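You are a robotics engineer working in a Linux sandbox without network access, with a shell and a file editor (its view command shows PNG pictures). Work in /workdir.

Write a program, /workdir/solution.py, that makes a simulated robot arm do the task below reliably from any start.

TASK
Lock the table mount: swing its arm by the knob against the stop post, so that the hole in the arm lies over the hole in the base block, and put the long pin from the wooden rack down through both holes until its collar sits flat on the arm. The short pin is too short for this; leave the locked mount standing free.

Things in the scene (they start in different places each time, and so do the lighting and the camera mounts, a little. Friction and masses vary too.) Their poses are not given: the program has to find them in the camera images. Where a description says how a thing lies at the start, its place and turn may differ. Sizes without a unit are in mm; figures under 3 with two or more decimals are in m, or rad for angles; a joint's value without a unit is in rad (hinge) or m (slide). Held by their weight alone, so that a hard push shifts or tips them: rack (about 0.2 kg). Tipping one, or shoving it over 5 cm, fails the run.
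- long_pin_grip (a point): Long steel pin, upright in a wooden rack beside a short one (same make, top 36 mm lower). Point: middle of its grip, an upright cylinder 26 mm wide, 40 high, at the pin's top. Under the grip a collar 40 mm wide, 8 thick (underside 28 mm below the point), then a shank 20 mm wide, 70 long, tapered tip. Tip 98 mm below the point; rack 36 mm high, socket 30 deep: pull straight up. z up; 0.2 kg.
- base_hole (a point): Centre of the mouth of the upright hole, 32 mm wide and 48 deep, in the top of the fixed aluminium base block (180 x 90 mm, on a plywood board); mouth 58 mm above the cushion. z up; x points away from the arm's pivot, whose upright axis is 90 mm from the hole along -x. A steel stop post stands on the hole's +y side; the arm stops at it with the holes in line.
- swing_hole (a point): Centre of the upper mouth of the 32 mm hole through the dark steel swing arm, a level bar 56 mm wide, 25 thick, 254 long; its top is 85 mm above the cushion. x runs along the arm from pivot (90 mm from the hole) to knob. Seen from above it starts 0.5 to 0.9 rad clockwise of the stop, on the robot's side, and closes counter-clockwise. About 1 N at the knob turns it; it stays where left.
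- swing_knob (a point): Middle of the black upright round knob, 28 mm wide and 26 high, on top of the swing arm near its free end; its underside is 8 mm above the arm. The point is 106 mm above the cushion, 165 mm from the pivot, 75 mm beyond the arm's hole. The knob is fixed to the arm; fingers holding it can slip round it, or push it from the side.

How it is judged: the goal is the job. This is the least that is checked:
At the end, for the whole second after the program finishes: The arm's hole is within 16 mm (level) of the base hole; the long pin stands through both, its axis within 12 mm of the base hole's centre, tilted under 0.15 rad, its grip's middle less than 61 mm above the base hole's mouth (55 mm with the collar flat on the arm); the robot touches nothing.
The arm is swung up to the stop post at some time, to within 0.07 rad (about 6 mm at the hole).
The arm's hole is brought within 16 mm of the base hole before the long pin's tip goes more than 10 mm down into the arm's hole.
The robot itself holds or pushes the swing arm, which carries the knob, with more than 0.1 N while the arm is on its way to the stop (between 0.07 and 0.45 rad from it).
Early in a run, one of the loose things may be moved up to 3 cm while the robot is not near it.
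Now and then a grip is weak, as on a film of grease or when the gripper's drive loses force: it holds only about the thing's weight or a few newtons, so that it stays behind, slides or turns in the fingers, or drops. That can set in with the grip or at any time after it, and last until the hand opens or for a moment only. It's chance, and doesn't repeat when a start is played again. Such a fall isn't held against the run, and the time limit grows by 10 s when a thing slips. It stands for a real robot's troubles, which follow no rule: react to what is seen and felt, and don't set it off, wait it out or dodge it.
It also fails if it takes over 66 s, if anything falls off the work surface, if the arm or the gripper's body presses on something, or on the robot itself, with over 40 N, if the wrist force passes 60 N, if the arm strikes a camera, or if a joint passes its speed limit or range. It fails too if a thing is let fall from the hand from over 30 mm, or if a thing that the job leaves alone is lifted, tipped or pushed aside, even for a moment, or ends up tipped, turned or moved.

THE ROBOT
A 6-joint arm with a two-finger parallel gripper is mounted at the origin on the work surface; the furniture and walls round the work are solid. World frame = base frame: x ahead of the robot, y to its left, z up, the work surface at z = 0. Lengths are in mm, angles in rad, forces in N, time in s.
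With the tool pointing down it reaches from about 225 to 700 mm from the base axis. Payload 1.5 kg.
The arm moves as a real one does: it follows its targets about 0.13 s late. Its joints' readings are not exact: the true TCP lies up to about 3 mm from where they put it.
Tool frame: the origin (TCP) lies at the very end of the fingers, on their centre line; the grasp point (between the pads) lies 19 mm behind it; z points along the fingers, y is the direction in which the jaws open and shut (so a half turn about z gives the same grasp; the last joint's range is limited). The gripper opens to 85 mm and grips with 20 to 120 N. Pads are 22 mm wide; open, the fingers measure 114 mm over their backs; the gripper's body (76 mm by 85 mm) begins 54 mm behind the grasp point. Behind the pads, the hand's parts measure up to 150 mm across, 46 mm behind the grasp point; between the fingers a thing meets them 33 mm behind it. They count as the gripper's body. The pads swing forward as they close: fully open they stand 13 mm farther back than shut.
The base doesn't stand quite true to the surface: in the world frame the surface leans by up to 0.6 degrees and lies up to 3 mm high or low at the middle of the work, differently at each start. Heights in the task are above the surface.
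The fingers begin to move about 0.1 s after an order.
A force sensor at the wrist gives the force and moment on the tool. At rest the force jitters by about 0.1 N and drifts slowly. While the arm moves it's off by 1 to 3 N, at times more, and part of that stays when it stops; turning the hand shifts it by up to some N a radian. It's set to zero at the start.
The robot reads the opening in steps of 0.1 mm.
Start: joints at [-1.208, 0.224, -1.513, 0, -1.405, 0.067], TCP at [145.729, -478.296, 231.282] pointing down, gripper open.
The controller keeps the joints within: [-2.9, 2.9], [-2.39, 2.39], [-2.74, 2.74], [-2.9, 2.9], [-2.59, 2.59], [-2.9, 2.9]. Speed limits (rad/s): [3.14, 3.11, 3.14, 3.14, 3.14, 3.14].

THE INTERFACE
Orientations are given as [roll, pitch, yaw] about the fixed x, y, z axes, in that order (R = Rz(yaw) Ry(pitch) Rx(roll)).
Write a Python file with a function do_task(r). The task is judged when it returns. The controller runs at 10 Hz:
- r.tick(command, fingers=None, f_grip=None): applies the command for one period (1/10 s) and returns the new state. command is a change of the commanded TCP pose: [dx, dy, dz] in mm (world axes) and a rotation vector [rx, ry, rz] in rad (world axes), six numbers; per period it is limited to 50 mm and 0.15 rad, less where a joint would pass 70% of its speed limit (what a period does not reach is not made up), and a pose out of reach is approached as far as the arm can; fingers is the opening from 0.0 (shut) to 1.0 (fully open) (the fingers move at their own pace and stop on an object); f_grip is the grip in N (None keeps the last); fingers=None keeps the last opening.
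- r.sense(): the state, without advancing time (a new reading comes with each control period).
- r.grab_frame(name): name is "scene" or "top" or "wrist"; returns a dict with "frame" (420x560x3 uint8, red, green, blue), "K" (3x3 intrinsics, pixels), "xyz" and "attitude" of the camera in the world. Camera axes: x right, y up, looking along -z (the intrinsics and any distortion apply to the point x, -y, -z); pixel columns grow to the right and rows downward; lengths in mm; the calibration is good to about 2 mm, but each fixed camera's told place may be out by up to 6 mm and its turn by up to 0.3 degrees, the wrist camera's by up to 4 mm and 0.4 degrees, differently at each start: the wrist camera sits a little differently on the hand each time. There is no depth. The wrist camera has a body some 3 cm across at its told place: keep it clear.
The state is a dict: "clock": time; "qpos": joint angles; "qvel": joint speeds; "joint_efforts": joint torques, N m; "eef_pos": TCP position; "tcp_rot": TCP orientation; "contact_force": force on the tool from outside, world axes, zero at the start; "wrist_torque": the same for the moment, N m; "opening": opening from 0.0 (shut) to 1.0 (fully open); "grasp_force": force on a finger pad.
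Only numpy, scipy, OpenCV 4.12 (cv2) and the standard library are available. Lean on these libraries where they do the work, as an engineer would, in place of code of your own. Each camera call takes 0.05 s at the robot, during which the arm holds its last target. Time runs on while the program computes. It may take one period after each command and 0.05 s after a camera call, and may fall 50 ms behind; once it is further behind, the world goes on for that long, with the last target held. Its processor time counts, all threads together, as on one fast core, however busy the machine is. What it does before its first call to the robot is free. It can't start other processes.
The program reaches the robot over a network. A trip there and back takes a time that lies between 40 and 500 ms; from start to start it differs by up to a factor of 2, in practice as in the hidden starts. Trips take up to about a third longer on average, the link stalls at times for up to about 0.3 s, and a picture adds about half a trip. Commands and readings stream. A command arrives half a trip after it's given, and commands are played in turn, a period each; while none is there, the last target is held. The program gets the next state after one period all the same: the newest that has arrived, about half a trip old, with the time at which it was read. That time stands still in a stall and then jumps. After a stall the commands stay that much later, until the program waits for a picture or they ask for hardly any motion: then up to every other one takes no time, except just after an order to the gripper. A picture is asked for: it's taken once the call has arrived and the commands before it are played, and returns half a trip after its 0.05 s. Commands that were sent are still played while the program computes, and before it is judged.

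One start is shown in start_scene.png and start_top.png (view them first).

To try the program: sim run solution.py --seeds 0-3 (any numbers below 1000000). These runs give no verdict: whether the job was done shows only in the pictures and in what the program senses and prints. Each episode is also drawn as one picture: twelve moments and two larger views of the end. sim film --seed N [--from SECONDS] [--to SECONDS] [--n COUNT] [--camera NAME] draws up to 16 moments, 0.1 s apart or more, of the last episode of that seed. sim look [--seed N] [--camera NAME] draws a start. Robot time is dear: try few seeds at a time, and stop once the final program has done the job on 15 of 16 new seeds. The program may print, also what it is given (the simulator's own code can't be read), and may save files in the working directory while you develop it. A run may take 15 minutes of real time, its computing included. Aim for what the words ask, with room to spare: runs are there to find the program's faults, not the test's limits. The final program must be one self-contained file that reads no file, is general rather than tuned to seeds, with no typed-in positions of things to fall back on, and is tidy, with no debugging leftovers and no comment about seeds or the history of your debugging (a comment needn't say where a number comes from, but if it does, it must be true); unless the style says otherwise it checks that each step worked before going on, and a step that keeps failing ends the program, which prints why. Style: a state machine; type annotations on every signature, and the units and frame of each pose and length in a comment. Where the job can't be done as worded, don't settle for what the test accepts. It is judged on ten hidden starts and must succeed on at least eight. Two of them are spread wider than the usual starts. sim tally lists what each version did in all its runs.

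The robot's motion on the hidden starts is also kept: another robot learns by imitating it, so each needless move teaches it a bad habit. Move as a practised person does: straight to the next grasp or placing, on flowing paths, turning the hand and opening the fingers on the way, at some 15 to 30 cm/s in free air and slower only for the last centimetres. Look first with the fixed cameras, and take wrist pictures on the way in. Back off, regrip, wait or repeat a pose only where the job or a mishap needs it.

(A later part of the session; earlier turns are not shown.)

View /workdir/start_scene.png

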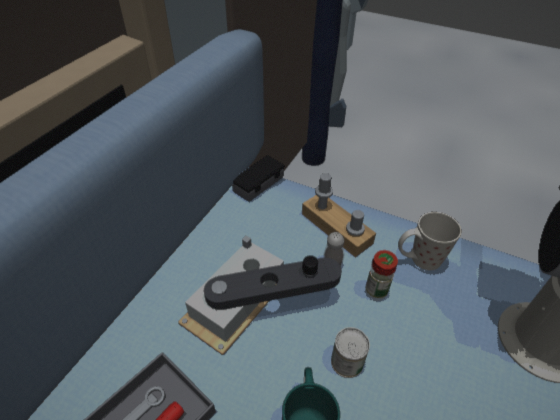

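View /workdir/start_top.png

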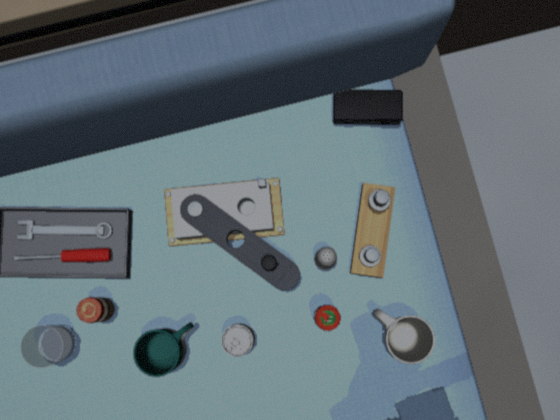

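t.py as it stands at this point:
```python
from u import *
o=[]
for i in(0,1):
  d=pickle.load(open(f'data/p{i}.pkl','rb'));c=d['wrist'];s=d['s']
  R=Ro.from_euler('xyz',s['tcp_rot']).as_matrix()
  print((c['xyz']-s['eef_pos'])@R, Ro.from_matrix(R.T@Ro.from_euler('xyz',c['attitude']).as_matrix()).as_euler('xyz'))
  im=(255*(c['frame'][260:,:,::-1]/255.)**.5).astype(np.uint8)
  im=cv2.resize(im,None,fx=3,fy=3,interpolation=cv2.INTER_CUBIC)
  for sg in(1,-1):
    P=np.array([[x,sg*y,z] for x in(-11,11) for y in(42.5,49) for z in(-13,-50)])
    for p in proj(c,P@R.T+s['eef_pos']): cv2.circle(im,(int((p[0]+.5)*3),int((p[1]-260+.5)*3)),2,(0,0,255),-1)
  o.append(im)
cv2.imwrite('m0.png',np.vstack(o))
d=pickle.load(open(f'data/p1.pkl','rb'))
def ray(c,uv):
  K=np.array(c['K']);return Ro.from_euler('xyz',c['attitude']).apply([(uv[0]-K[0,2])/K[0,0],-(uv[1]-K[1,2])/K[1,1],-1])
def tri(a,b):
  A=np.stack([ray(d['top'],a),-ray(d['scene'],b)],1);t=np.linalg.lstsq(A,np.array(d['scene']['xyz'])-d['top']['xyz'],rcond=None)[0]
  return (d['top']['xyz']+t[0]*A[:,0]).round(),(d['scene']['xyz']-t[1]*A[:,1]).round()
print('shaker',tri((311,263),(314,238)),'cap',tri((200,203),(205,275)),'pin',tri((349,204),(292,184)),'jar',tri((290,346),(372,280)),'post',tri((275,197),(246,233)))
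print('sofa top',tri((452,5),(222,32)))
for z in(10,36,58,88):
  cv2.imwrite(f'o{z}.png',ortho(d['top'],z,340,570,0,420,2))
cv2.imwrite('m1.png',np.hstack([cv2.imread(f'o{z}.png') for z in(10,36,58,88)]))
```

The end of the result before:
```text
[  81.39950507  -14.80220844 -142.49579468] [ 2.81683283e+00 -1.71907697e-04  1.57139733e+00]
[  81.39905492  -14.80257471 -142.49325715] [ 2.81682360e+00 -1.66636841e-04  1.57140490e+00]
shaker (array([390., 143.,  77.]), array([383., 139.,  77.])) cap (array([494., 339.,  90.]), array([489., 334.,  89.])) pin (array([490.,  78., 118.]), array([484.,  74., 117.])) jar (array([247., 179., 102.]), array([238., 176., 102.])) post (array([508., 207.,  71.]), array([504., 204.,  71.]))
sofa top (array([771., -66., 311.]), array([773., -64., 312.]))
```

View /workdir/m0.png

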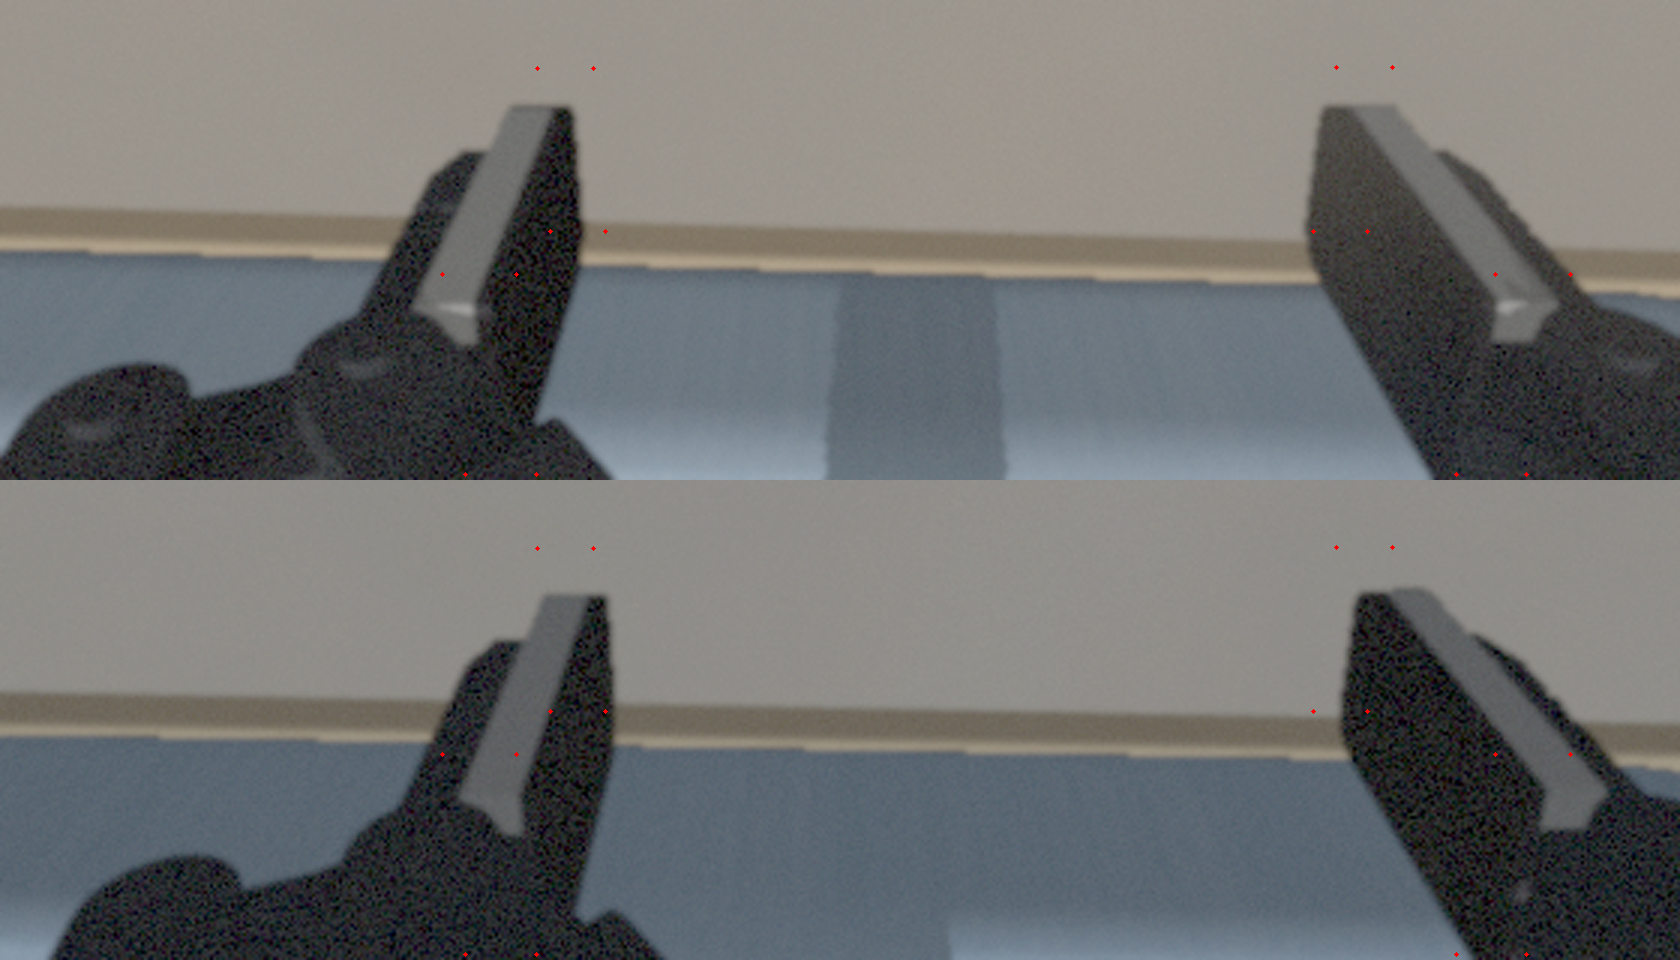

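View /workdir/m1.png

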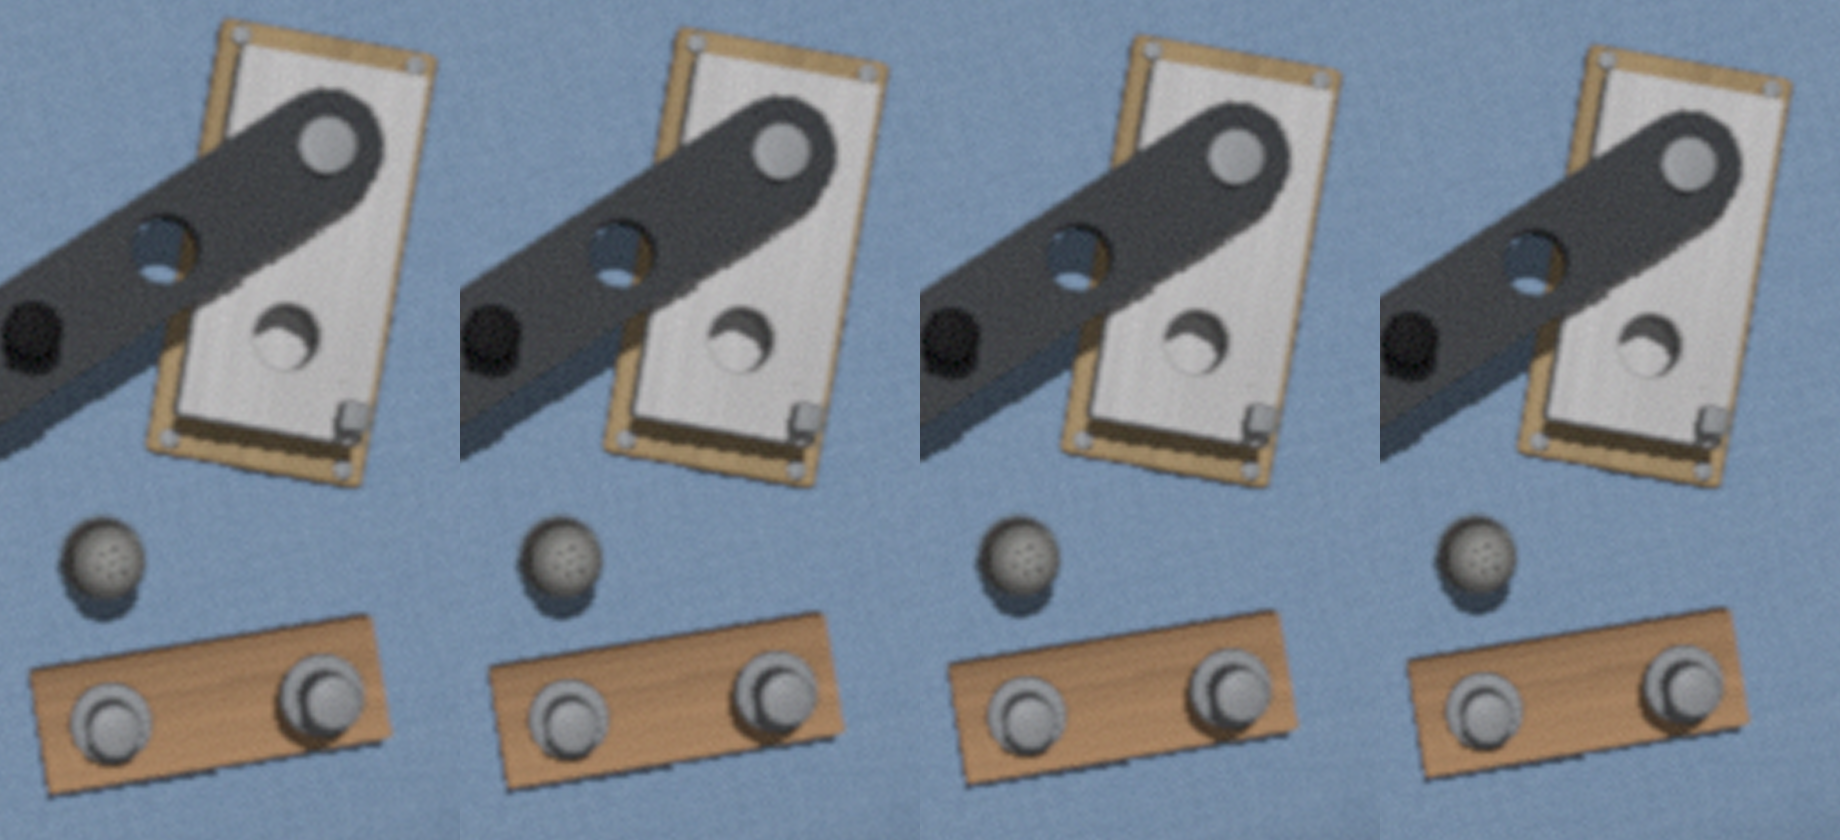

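```bash
cd /workdir; mkdir -p looks; for s in $(seq 0 39); do for c in top wrist; do f=$(sim look --seed $s --camera $c | sed 's/picture: //'); mv $f looks/${c}_$s.png; done; done
cat > vis.py <<'E'
"""Lock the table mount: swing its arm to the stop post, then put the long pin through both holes.

Lengths are in mm, angles in rad, forces in N and times in s. "World" is the robot's base frame and
"tool" the TCP frame. A pose is a 4x4 matrix from a body's own frame to the frame named beside it.

Things are found by fitting the outlines of simple solids to the edges in a picture: first in the
fixed cameras, then once more in a wrist picture on the way in to each grasp or placing.
"""
from __future__ import annotations

from dataclasses import dataclass
from enum import Enum, auto
from functools import cached_property
from typing import Any, Callable, Sequence

import cv2
import numpy as np
from scipy.interpolate import BSpline
from scipy.optimize import least_squares
from scipy.spatial.transform import Rotation, Slerp

cv2.setNumThreads(1)

Array = np.ndarray
Numbers = Sequence[float] | np.ndarray
UP = np.array([0.0, 0.0, 1.0])  # world

# ---------------------------------------------------------------------------------------------
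# Shapes
# ---------------------------------------------------------------------------------------------

# Mount, mm: radii are from the pivot's axis, heights are above the cushion.
HOLE_RADIUS = 90.0
KNOB_RADIUS = 165.0
ARM_TOP = 85.0
KNOB_TOP = 119.0
# Pin, mm along its axis from the middle of its grip.
PIN_TOP = 20.0
COLLAR_UNDERSIDE = -28.0
PIN_TIP = -98.0
# Rack, mm: height of the long pin's grip above the cushion, and each socket's way from the middle.
RACKED_HEIGHT = 104.0
SOCKET_OFFSET = 52.0
EDGE_SPACING = 3.0  # mm between the points of an outline


def pose(position: Numbers, turn: Numbers = (0.0, 0.0, 0.0)) -> Array:
    """Pose from a position (mm) and a rotation vector (rad), both in the parent frame."""
    matrix = np.eye(4)
    matrix[:3, :3] = cv2.Rodrigues(np.asarray(turn, float))[0]
    matrix[:3, 3] = position
    return matrix


def transform(frame: Array, points: Numbers) -> Array:
    """Points (mm) given in a body's own frame, in the parent frame of its pose."""
    return np.asarray(points) @ frame[:3, :3].T + frame[:3, 3]


def unit(vectors: Array) -> Array:
    return vectors / (np.linalg.norm(vectors, axis=-1, keepdims=True) + 1e-12)


def polyline(corners: Numbers) -> Array:
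    """Evenly spaced points along a chain of corners (mm, any one frame)."""
    corners = np.asarray(corners, float)
    along = np.r_[0.0, np.cumsum(np.linalg.norm(np.diff(corners, axis=0), axis=1))]
    count = max(2, round(along[-1] / EDGE_SPACING))
    steps = (np.arange(count) + 0.5) * along[-1] / count
    return np.column_stack([np.interp(steps, along, column) for column in corners.T])


def disc(x: float, radius: float) -> Array:
    """Counter-clockwise outline of a circle centred on the body's x axis (mm, body frame)."""
    angles = np.linspace(0.0, 2 * np.pi, 40, endpoint=False)
    return np.column_stack([x + radius * np.cos(angles), radius * np.sin(angles)])


def rectangle(x0: float, x1: float, y0: float, y1: float) -> Array:
    """Counter-clockwise outline of a rectangle (mm, body frame)."""
    return polyline([(x0, y0), (x1, y0), (x1, y1), (x0, y1), (x0, y0)])


def stadium(length: float, radius: float) -> Array:
    """Counter-clockwise outline of a bar whose round ends centre on x = 0 and `length` (mm, body frame)."""
    angles = np.linspace(-np.pi / 2, np.pi / 2, 40)
    end = radius * np.column_stack([np.cos(angles), np.sin(angles)])
    return polyline(np.vstack([end + (length, 0.0), -end, end[:1] + (length, 0.0)]))


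@dataclass(frozen=True)
class Prism:
    """A convex outline drawn out along the body's z axis; a bore shows only its upper rim."""

    outline: Array  # mm, body frame
    bottom: float  # mm, body frame
    top: float  # mm, body frame
    bore: bool = False

    @cached_property
    def rims(self) -> Array:
        """The lower and the upper rim, 2 x N x 3 (mm, body frame)."""
        return np.stack([np.column_stack([self.outline, np.full(len(self.outline), z)])
                         for z in (self.bottom, self.top)])

    def edges(self, eye: Array) -> tuple[Array, Array]:
        """Points (mm) and directions of the edges that face `eye` (mm), all in the body frame."""
        low, high = self.rims
        along = unit(np.roll(high, -1, axis=0) - np.roll(high, 1, axis=0))
        if self.bore:
            return high, along
        sight = eye - high
        front = along[:, 1] * sight[:, 0] - along[:, 0] * sight[:, 1] > 0
        upper, lower = front | (eye[2] > self.top), front | (eye[2] < self.bottom)
        points, directions = [high[upper], low[lower]], [along[upper], along[lower]]
        for i in np.flatnonzero(front != np.roll(front, 1)):
            points.append(polyline([low[i], high[i]]))
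            directions.append(np.tile(UP, (len(points[-1]), 1)))
        return np.vstack(points), np.vstack(directions)


Body = tuple[Sequence[Prism], Array]  # solids, listed from the top down, and their pose (world)
Model = Callable[[Array], list[Body]]  # parameters to bodies, those in front first

# The arm's and the base's frames lie on the pivot's axis at cushion height, x towards the hole.
ARM = (Prism(disc(KNOB_RADIUS, 14), 93, KNOB_TOP), Prism(disc(0, 14), ARM_TOP, 88),
       Prism(disc(HOLE_RADIUS, 16), 60, ARM_TOP, bore=True), Prism(stadium(198, 28), 60, ARM_TOP))
BASE = (Prism(rectangle(117, 131, 28, 42), 58, 75), Prism(disc(HOLE_RADIUS, 16), 10, 58, bore=True),
        Prism(rectangle(-45, 135, -45, 45), 10, 58), Prism(rectangle(-65, 155, -54, 54), 0, 10))
# A pin's frame lies in the middle of its grip, z away from the tip.
PIN_HEAD = (Prism(disc(0, 13), -20, PIN_TOP), Prism(disc(0, 20), COLLAR_UNDERSIDE, -20))
PIN = (*PIN_HEAD, Prism(disc(0, 10), -90, COLLAR_UNDERSIDE))
PIN_IN_RACK = (*PIN_HEAD, Prism(disc(0, 10), -68, COLLAR_UNDERSIDE))
# The rack's frame lies under its middle, x towards the long pin.
RACK = (Prism(rectangle(-84, 84, -30, 30), 0, 36),)


def mount_model(p: Array) -> list[Body]:
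    """p: the pivot's x, y and the cushion's z there (mm), the arm's and the base's heading (rad); world."""
    return [(ARM, pose(p[:3], p[3] * UP)), (BASE, pose(p[:3], p[4] * UP))]


def rack_model(p: Array) -> list[Body]:
    """p: the rack's x, y and the cushion's z there (mm), and the rack's heading (rad); world."""
    rack = pose(p[:3], p[3] * UP)
    return [(PIN_IN_RACK, rack @ pose((SOCKET_OFFSET, 0, RACKED_HEIGHT))),
            (PIN_HEAD, rack @ pose((-SOCKET_OFFSET, 0, RACKED_HEIGHT - 36))), (RACK, rack)]


# ---------------------------------------------------------------------------------------------
# Vision
# ---------------------------------------------------------------------------------------------

PLAN_CORNER = np.array([100.0, -400.0])  # mm, world: the searched area covers the reach ahead
PLAN_SIZE = (170, 270)  # cells along world x and y
PLAN_CELL = 4.0  # mm


class View:
    """One picture with its camera's calibration."""

    def __init__(self, shot: dict[str, Any]) -> None:
        self.rgb = np.asarray(shot["frame"], np.float32)
        self.intrinsics = np.asarray(shot["K"], float)
        self.camera = pose(shot["xyz"], Rotation.from_euler("xyz", shot["attitude"]).as_rotvec())  # world
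        self.tone = cv2.GaussianBlur(np.log(self.rgb + 25.0), (0, 0), 0.8)
        self.hidden = np.zeros(self.rgb.shape[:2], np.uint8)  # pixels not to be used

    def project(self, points: Array) -> Array:
        """Pixel column and row of points (mm, world)."""
        local = (points - self.camera[:3, 3]) @ self.camera[:3, :3]
        flat = local[..., :2] / np.maximum(-local[..., 2:], 1.0) * (1.0, -1.0)
        return flat * np.diag(self.intrinsics)[:2] + self.intrinsics[:2, 2]

    def plan(self, height: float) -> Array:
        """The picture mapped on to the level plane at `height` (mm, world); columns run along x."""
        cells = np.float32([(0, 0), (PLAN_SIZE[0], 0), PLAN_SIZE, (0, PLAN_SIZE[1])])
        corners = np.column_stack([PLAN_CORNER + cells * PLAN_CELL, np.full(4, height)])
        warp = cv2.getPerspectiveTransform(np.float32(self.project(corners)), cells)
        return cv2.warpPerspective(cv2.GaussianBlur(self.rgb, (0, 0), 0.8), warp, PLAN_SIZE,
                                   borderMode=cv2.BORDER_REPLICATE)

    @cached_property
    def grain(self) -> Array:
        """Per pixel, cosine and sine of twice the gradient's angle, fading to 0 away from edges."""
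        gx, gy = (cv2.Sobel(self.tone, cv2.CV_32F, *order, scale=0.125) for order in ((1, 0), (0, 1)))
        xx, yy, xy = (cv2.transform(g, np.ones((1, 3))) for g in (gx * gx, gy * gy, gx * gy))
        strength = xx + yy + 0.002
        return cv2.GaussianBlur(cv2.merge([(xx - yy) / strength, 2 * xy / strength]), (0, 0), 1.2)

    def normals(self, points: Array, directions: Array) -> Array:
        """Unit normals in the picture of edges with the given points (mm) and directions (world)."""
        return unit(self.project(points + directions) - self.project(points))[:, ::-1] * (1.0, -1.0)

    def visible_edges(self, bodies: list[Body]) -> list[tuple[Array, Array]]:
        """Per body, points (mm) and directions of the edges that nothing hides, in the body's frame."""
        covered = self.hidden.copy()
        limit = np.array(covered.shape[::-1]) - 1
        result = []
        for prisms, frame in bodies:
            eye = transform(np.linalg.inv(frame), self.camera[:3, 3])
            kept = []
            for prism in prisms:
                points, directions = prism.edges(eye)
                pixels = np.clip(np.rint(self.project(transform(frame, points))), 0, limit).astype(int)
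                free = ((pixels > 2) & (pixels < limit - 2)).all(axis=1) & (covered[pixels[:, 1], pixels[:, 0]] == 0)
                kept.append(np.hstack([points, directions])[free])
                if not prism.bore:
                    self.cover(covered, transform(frame, prism.rims.reshape(-1, 3)))
            result.append(tuple(np.hsplit(np.vstack(kept), 2)))
        return result

    def cover(self, mask: Array, points: Array) -> None:
        """Mark in `mask` the picture of the convex hull of points (mm, world)."""
        hull = cv2.convexHull(np.rint(self.project(points)).astype(np.int32))
        cv2.fillConvexPoly(mask, hull, 1)
        cv2.polylines(mask, [hull], True, 1, 2)

    def nearest_edges(self, pixels: Array, normals: Array, reach: int) -> tuple[Array, Array]:
        """How far along each normal the best edge within `reach` lies (pixels), and whether there is one."""
        steps = np.arange(-reach - 2, reach + 3)
        lines = np.float32(pixels[:, None] + steps[:, None] * normals[:, None])
        profile = cv2.remap(self.tone, lines, None, cv2.INTER_LINEAR, borderMode=cv2.BORDER_REPLICATE)
        slope = np.linalg.norm(profile[:, 2:] - profile[:, :-2], axis=2) / 2
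        before, here, after = slope[:, :-2], slope[:, 1:-1], slope[:, 2:]
        peaks = (here >= before) & (here > after) & (here > 0.025)
        merit = peaks * np.sqrt(here) * np.exp(-(steps[2:-2] / reach) ** 2)
        best = np.arange(len(pixels)), merit.argmax(axis=1)
        fraction = (after - before)[best] / np.maximum(2 * (2 * here - before - after)[best], 1e-6)
        return steps[2:-2][best[1]] + np.clip(fraction, -0.5, 0.5), merit[best] > 0


def placed(bodies: list[Body], edges: list[tuple[Array, Array]]) -> tuple[Array, Array]:
    """The bodies' edge points (mm) and directions, carried from their own frames to the world."""
    pairs = list(zip(bodies, edges))
    return (np.vstack([transform(frame, points) for (_, frame), (points, _) in pairs]),
            np.vstack([directions @ frame[:3, :3].T for (_, frame), (_, directions) in pairs]))


def agreement(view: View, bodies: list[Body], shifts: Array = np.zeros((1, 3))) -> Array:
    """How well the picture's edges follow the bodies' (at most 1), for each shift (mm, world)."""
    points, directions = placed(bodies, view.visible_edges(bodies))
    if len(points) < 20:
        return np.zeros(len(shifts))
    stride = 1 + len(points) * len(shifts) // 150_000
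    points, directions = points[::stride], directions[::stride]
    nx, ny = view.normals(points, directions).T
    grain = cv2.remap(view.grain, np.float32(view.project(points + shifts[:, None])), None, cv2.INTER_LINEAR)
    return (grain[..., 0] @ (nx * nx - ny * ny) + grain[..., 1] @ (2 * nx * ny)) / len(points)


def slide(view: View, model: Model, guess: Array, span: float) -> Array:
    """`guess` with its x and y (mm, world) moved, by up to `span` (mm), to where the edges agree best."""
    steps = np.arange(-span, span + 1.0, 2.0)
    shifts = np.stack(np.meshgrid(steps, steps, [0.0]), axis=-1).reshape(-1, 3)
    moved = np.array(guess, float)
    moved[:3] += shifts[agreement(view, model(guess), shifts).argmax()]
    return moved


def fit(view: View, model: Model, guess: Array, spread: Numbers, reaches: Sequence[int] = (6, 4, 2)) -> Array:
    """Parameters that lay the model on the picture's edges; `spread` is how far each may be from `guess`."""
    scale = np.asarray(spread, float)
    change = np.zeros(len(guess))  # in units of `spread`
    for reach in reaches:
        bodies = model(guess + change * scale)
        edges = view.visible_edges(bodies)
        points, directions = placed(bodies, edges)
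        if len(points) < 20:
            break
        pixels, normals = view.project(points), view.normals(points, directions)
        offsets, found = view.nearest_edges(pixels, normals, reach)
        nudged = [view.project(placed(model(guess + (change + step) * scale), edges)[0])
                  for step in 1e-3 * np.eye(len(guess))]
        slopes = 1e3 * np.einsum("knd,nd->nk", np.array(nudged) - pixels, normals)[found]
        system = np.vstack([slopes, np.eye(len(guess))])
        wanted = np.r_[offsets[found] + slopes @ change, np.zeros(len(guess))]
        change = least_squares(lambda x: system @ x - wanted, change, lambda x: system.copy(),
                               loss="cauchy", f_scale=reach / 4, ftol=1e-3).x
    return guess + change * scale


def match_plan(feature: Array, layers: Sequence[tuple[Array, float]], headings: Array) -> tuple[Array, float]:
    """Best place of a flat pattern in a plan picture: x, y (mm) and heading (rad), world; and its match.

    The pattern is painted from `layers` of an outline (mm, body frame) and a value; the first layer
    bounds it.
    """
    best, best_match = np.zeros(3), -1.0
    for heading in headings:
        turn = pose((0, 0, 0), heading * UP)[:2, :2]
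        outlines = [outline @ turn.T / PLAN_CELL for outline, _ in layers]
        corner = np.floor(outlines[0].min(axis=0))
        pattern = np.full(np.ceil(outlines[0].max(axis=0) - corner + 1).astype(int)[::-1], np.nan, np.float32)
        for outline, (_, value) in zip(outlines, layers):
            cv2.fillConvexPoly(pattern, np.rint(16 * (outline - corner)).astype(np.int32), value, shift=4)
        inside = np.float32(np.isfinite(pattern))
        pattern = np.nan_to_num(pattern - np.nanmean(pattern))
        scores = cv2.matchTemplate(feature, pattern / np.float32(np.sum(pattern ** 2)), cv2.TM_CCORR)
        _, match, _, cell = cv2.minMaxLoc(scores)
        if match > best_match:
            best, best_match = np.r_[PLAN_CORNER + (cell - corner) * PLAN_CELL, heading], match
    return best, best_match


def find_mount(top: View) -> Array:
    """Parameters of `mount_model` from the top camera's picture."""
    brightness = np.log(top.plan(ARM_TOP).mean(axis=2) + 10.0)
    darkness = np.clip(np.median(brightness) - brightness, 0.0, 0.6) / 0.6
    layers = [(stadium(198, 40), 0.0), (stadium(198, 26), 1.0), (disc(0, 13), 0.0), (disc(HOLE_RADIUS, 13), 0.4)]
    (x, y, heading), _ = match_plan(np.float32(darkness), layers, np.arange(0.0, 2 * np.pi, 0.1))
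    arm = fit(top, lambda p: mount_model(np.r_[p, 0.0])[:1], np.array([x, y, 0.0, heading]), (5, 5, 0.01, 0.1))
    options = [np.r_[arm, arm[3] + gap] for gap in np.arange(0.3, 1.15, 0.03)]
    mount = max(options, key=lambda p: agreement(top, mount_model(p))[0])
    return fit(top, mount_model, mount, (3, 3, 0.01, 0.03, 0.05), (3, 2))


def find_rack(top: View, scene: View) -> Array:
    """Parameters of `rack_model`: the place from the top camera, the long pin's end from the side one."""
    red, _, blue = cv2.split(top.plan(36.0))
    wood = np.clip((red - blue) / (red + blue + 10.0) / 0.12, 0.0, 1.0)
    layers = [(rectangle(-94, 94, -40, 40), 0.0), (rectangle(-82, 82, -28, 28), 1.0),
              (disc(SOCKET_OFFSET, 18), 0.0), (disc(-SOCKET_OFFSET, 18), 0.0)]
    (x, y, heading), _ = match_plan(wood, layers, np.arange(0.0, np.pi, 0.1))
    options = [fit(top, rack_model, np.array([x, y, 0.0, heading + flip]), (5, 5, 0.01, 0.1), (4, 2))
               for flip in (0.0, np.pi)]
    return max(options, key=lambda p: agreement(scene, rack_model(slide(scene, rack_model, p, 20.0)))[0])
E
cat > dbg.py <<'E'
import numpy as np,cv2
def draw(S,v,bodies,f=3,crop=True,size=None):
    im=(255*(v.rgb[...,::-1]/255.)**.7).astype(np.uint8)
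    im=cv2.resize(im,None,fx=f,fy=f,interpolation=cv2.INTER_CUBIC)
    p,_=S.placed(bodies,v.visible_edges(bodies)); uv=((v.project(p)+.5)*f).astype(int)
    for q in uv: cv2.circle(im,tuple(map(int,q)),1,(0,0,255),-1)
    if crop:
        a=np.maximum(uv.min(0)-20,0);b=uv.max(0)+20; im=im[a[1]:b[1],a[0]:b[0]]
    if size: im=cv2.resize(im,size,interpolation=cv2.INTER_AREA)
    return im
def grid(L,n):
    L=L+[0*L[0]]*(-len(L)%n)
    return np.vstack([np.hstack(L[i:i+n]) for i in range(0,len(L),n)])
E
cat > t.py <<'E'
import vis as S,pickle,time,numpy as np,cv2
from dbg import *
np.set_printoptions(precision=2,suppress=True,linewidth=150)
o=[]
for i in(0,1):
  d=pickle.load(open(f'data/p{i}.pkl','rb'))
  t=time.process_time();top,sc=S.View(d['top']),S.View(d['scene'])
  m=S.find_mount(top);t1=time.process_time();k=S.find_rack(top,sc);print(m,k,t1-t,time.process_time()-t1)
  ms=S.fit(sc,S.mount_model,S.slide(sc,S.mount_model,m,20),(5,5,3,.03,.03));ks=S.fit(sc,S.rack_model,S.slide(sc,S.rack_model,k,20),(5,5,3,.03));print(ms,ks)
  k2=k+[0,0,0,np.pi]
  print(S.agreement(top,S.mount_model(m)),S.agreement(top,S.rack_model(k)),[S.agreement(sc,S.rack_model(S.slide(sc,S.rack_model,q,20))) for q in(k,k2)])
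  o+=[draw(S,top,S.mount_model(m)+S.rack_model(k),5,size=(900,650)),draw(S,sc,S.mount_model(ms)+S.rack_model(ks),5,size=(900,650))]
cv2.imwrite('m0.png',grid(o,2))
c=d['top'];o=[]
for s in range(40):
  top=S.View(dict(c,frame=cv2.imread(f'looks/top_{s}.png')[...,::-1]))
  m=S.find_mount(top);k=S.find_rack(top,top)
  print(s,m,k,S.agreement(top,S.mount_model(m)),S.agreement(top,S.rack_model(k)))
  im=draw(S,top,S.mount_model(m)+S.rack_model(k),2,crop=False)
  a=np.linspace(m[3],m[4],30);uv=top.project(np.stack([m[0]+226*np.cos(a),m[1]+226*np.sin(a),0*a+65],1))
  cv2.polylines(im,[np.int32(uv*2)],False,(0,255,255),1);cv2.putText(im,str(s),(240,260),0,1,(0,255,255),2)
  o.append(cv2.resize(im[220:720,220:860],(384,300),interpolation=cv2.INTER_AREA))
cv2.imwrite('m1.png',grid(o[:20],5));cv2.imwrite('m2.png',grid(o[20:],5))
E
python3 t.py
```

View /workdir/m0.png

View /workdir/m1.png

View /workdir/m2.png

```text
[439.02 387.04  -0.     4.25   4.87] [527.25 106.59  -0.     3.3 ] 0.13175894200000005 0.054045334
[446.75 379.78  -4.77   4.26   4.88] [531.66 103.14  -1.4    3.28]
[0.66] [0.54] [array([0.49]), array([0.36])]
[493.95 337.34   0.     3.71   4.53] [442.06  69.32   0.     0.17] 0.11384522499999994 0.055902236999999966
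[484.73 335.53   3.6    3.71   4.54] [434.28  66.84   0.59   0.16]
[0.65] [0.65] [array([0.52]), array([0.36])]
0 [493.93 337.35   0.     3.71   4.53] [442.05  69.38   0.     0.17] [0.65] [0.65]
1 [468.27 405.     0.     4.27   4.9 ] [564.23 125.01  -0.     3.31] [0.64] [0.55]
2 [538.27 289.97  -0.     3.86   4.6 ] [546.54  54.31  -0.     6.16] [0.63] [0.62]
3 [552.58 389.93  -0.     4.22   4.76] [527.93  83.59  -0.     3.02] [0.72] [0.68]
4 [503.9  341.97   0.     3.86   4.6 ] [508.65  87.79   0.     3.04] [0.68] [0.66]
5 [470.64 372.    -0.     4.15   4.65] [496.15 127.68   0.     3.16] [0.68] [0.59]
6 [537.93 345.43  -0.     3.75   4.65] [525.43  61.18  -0.     3.13] [0.63] [0.52]
7 [539.84 402.     0.     4.01   4.64] [538.5  111.63   0.     3.36] [0.66] [0.66]
8 [475.08 409.38  -0.     4.     4.83] [509.13  56.06  -0.     2.81] [0.67] [0.64]
9 [555.02 334.54  -0.     4.02   4.8 ] [437.25  32.14   0.     2.67] [0.59] [0.59]
10 [531.68 407.95  -0.     3.92   4.61] [473.22  83.89  -0.     3.07] [0.7] [0.6]
11 [496.8  360.99   0.     3.98   4.54] [475.87  10.93   0.     0.12] [0.65] [0.62]
12 [513.99 365.79  -0.     3.94   4.57] [450.86 115.19  -0.     0.49] [0.67] [0.64]
13 [548.64 371.79   0.     4.11   4.66] [494.67  33.93   0.     0.43] [0.73] [0.65]
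14 [510.33 380.25   0.     4.12   4.87] [431.33 126.26  -0.     6.23] [0.73] [0.64]
15 [574.71 300.59   0.     3.83   4.56] [552.95   6.87   0.     6.26] [0.61] [0.55]
16 [507.52 344.95  -0.     3.92   4.66] [415.72  87.94  -0.     0.03] [0.64] [0.61]
17 [525.1  357.34   0.     4.1    4.7 ] [503.71  44.36   0.     0.24] [0.62] [0.6]
18 [496.25 341.65  -0.     3.69   4.55] [488.82  54.01  -0.     3.48] [0.63] [0.65]
19 [445.42 405.29  -0.     3.97   4.57] [499.23 144.76  -0.     3.5 ] [0.7] [0.67]
20 [491.38 357.6   -0.     4.08   4.75] [487.16 111.77  -0.     3.1 ] [0.62] [0.52]
21 [567.87 276.1   -0.     3.79   4.54] [519.05  46.87  -0.     0.14] [0.57] [0.55]
22 [487.73 369.16  -0.     4.08   4.75] [430.81  91.43  -0.     0.19] [0.63] [0.61]
23 [507.64 400.92  -0.     3.8    4.55] [528.28  55.02  -0.     3.14] [0.67] [0.6]
24 [492.87 362.09   0.     3.99   4.72] [531.    90.89   0.     3.66] [0.64] [0.56]
25 [524.77 408.14  -0.     4.15   4.65] [434.53 168.37  -0.     3.38] [0.64] [0.5]
26 [512.04 331.95  -0.     3.98   4.79] [461.75  66.23   0.     3.04] [0.66] [0.65]
27 [550.84 397.92  -0.     3.77   4.63] [544.49  14.64  -0.     3.01] [0.68] [0.6]
28 [568.61 353.77   0.     4.05   4.58] [440.92  59.52   0.     0.39] [0.67] [0.57]
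29 [497.62 361.19  -0.     4.08   4.63] [466.87  32.24   0.     3.13] [0.72] [0.69]
30 [506.13 355.72  -0.     3.93   4.73] [459.67 105.17  -0.     0.5 ] [0.61] [0.52]
31 [530.15 328.91  -0.     3.94   4.69] [547.75  65.84  -0.     0.48] [0.62] [0.57]
32 [541.36 332.79  -0.     3.89   4.65] [520.14  17.32   0.     3.42] [0.67] [0.6]
33 [499.96 382.38  -0.     3.9    4.63] [508.47  77.07  -0.     3.26] [0.67] [0.56]
34 [526.39 335.97  -0.     4.1    4.8 ] [517.59  85.2   -0.     3.  ] [0.62] [0.52]
35 [486.09 398.73   0.     4.34   4.87] [427.92 110.24   0.     0.08] [0.61] [0.64]
36 [477.79 349.49  -0.     3.91   4.67] [463.35  39.66  -0.     2.71] [0.65] [0.53]
37 [528.02 389.81  -0.     4.15   4.77] [400.63 131.52  -0.     2.87] [0.67] [0.62]
38 [514.71 394.61   0.     3.89   4.76] [500.06 128.13   0.     3.07] [0.63] [0.59]
39 [539.69 320.69  -0.     3.93   4.66] [523.92  17.56  -0.     0.18] [0.7] [0.64]
```

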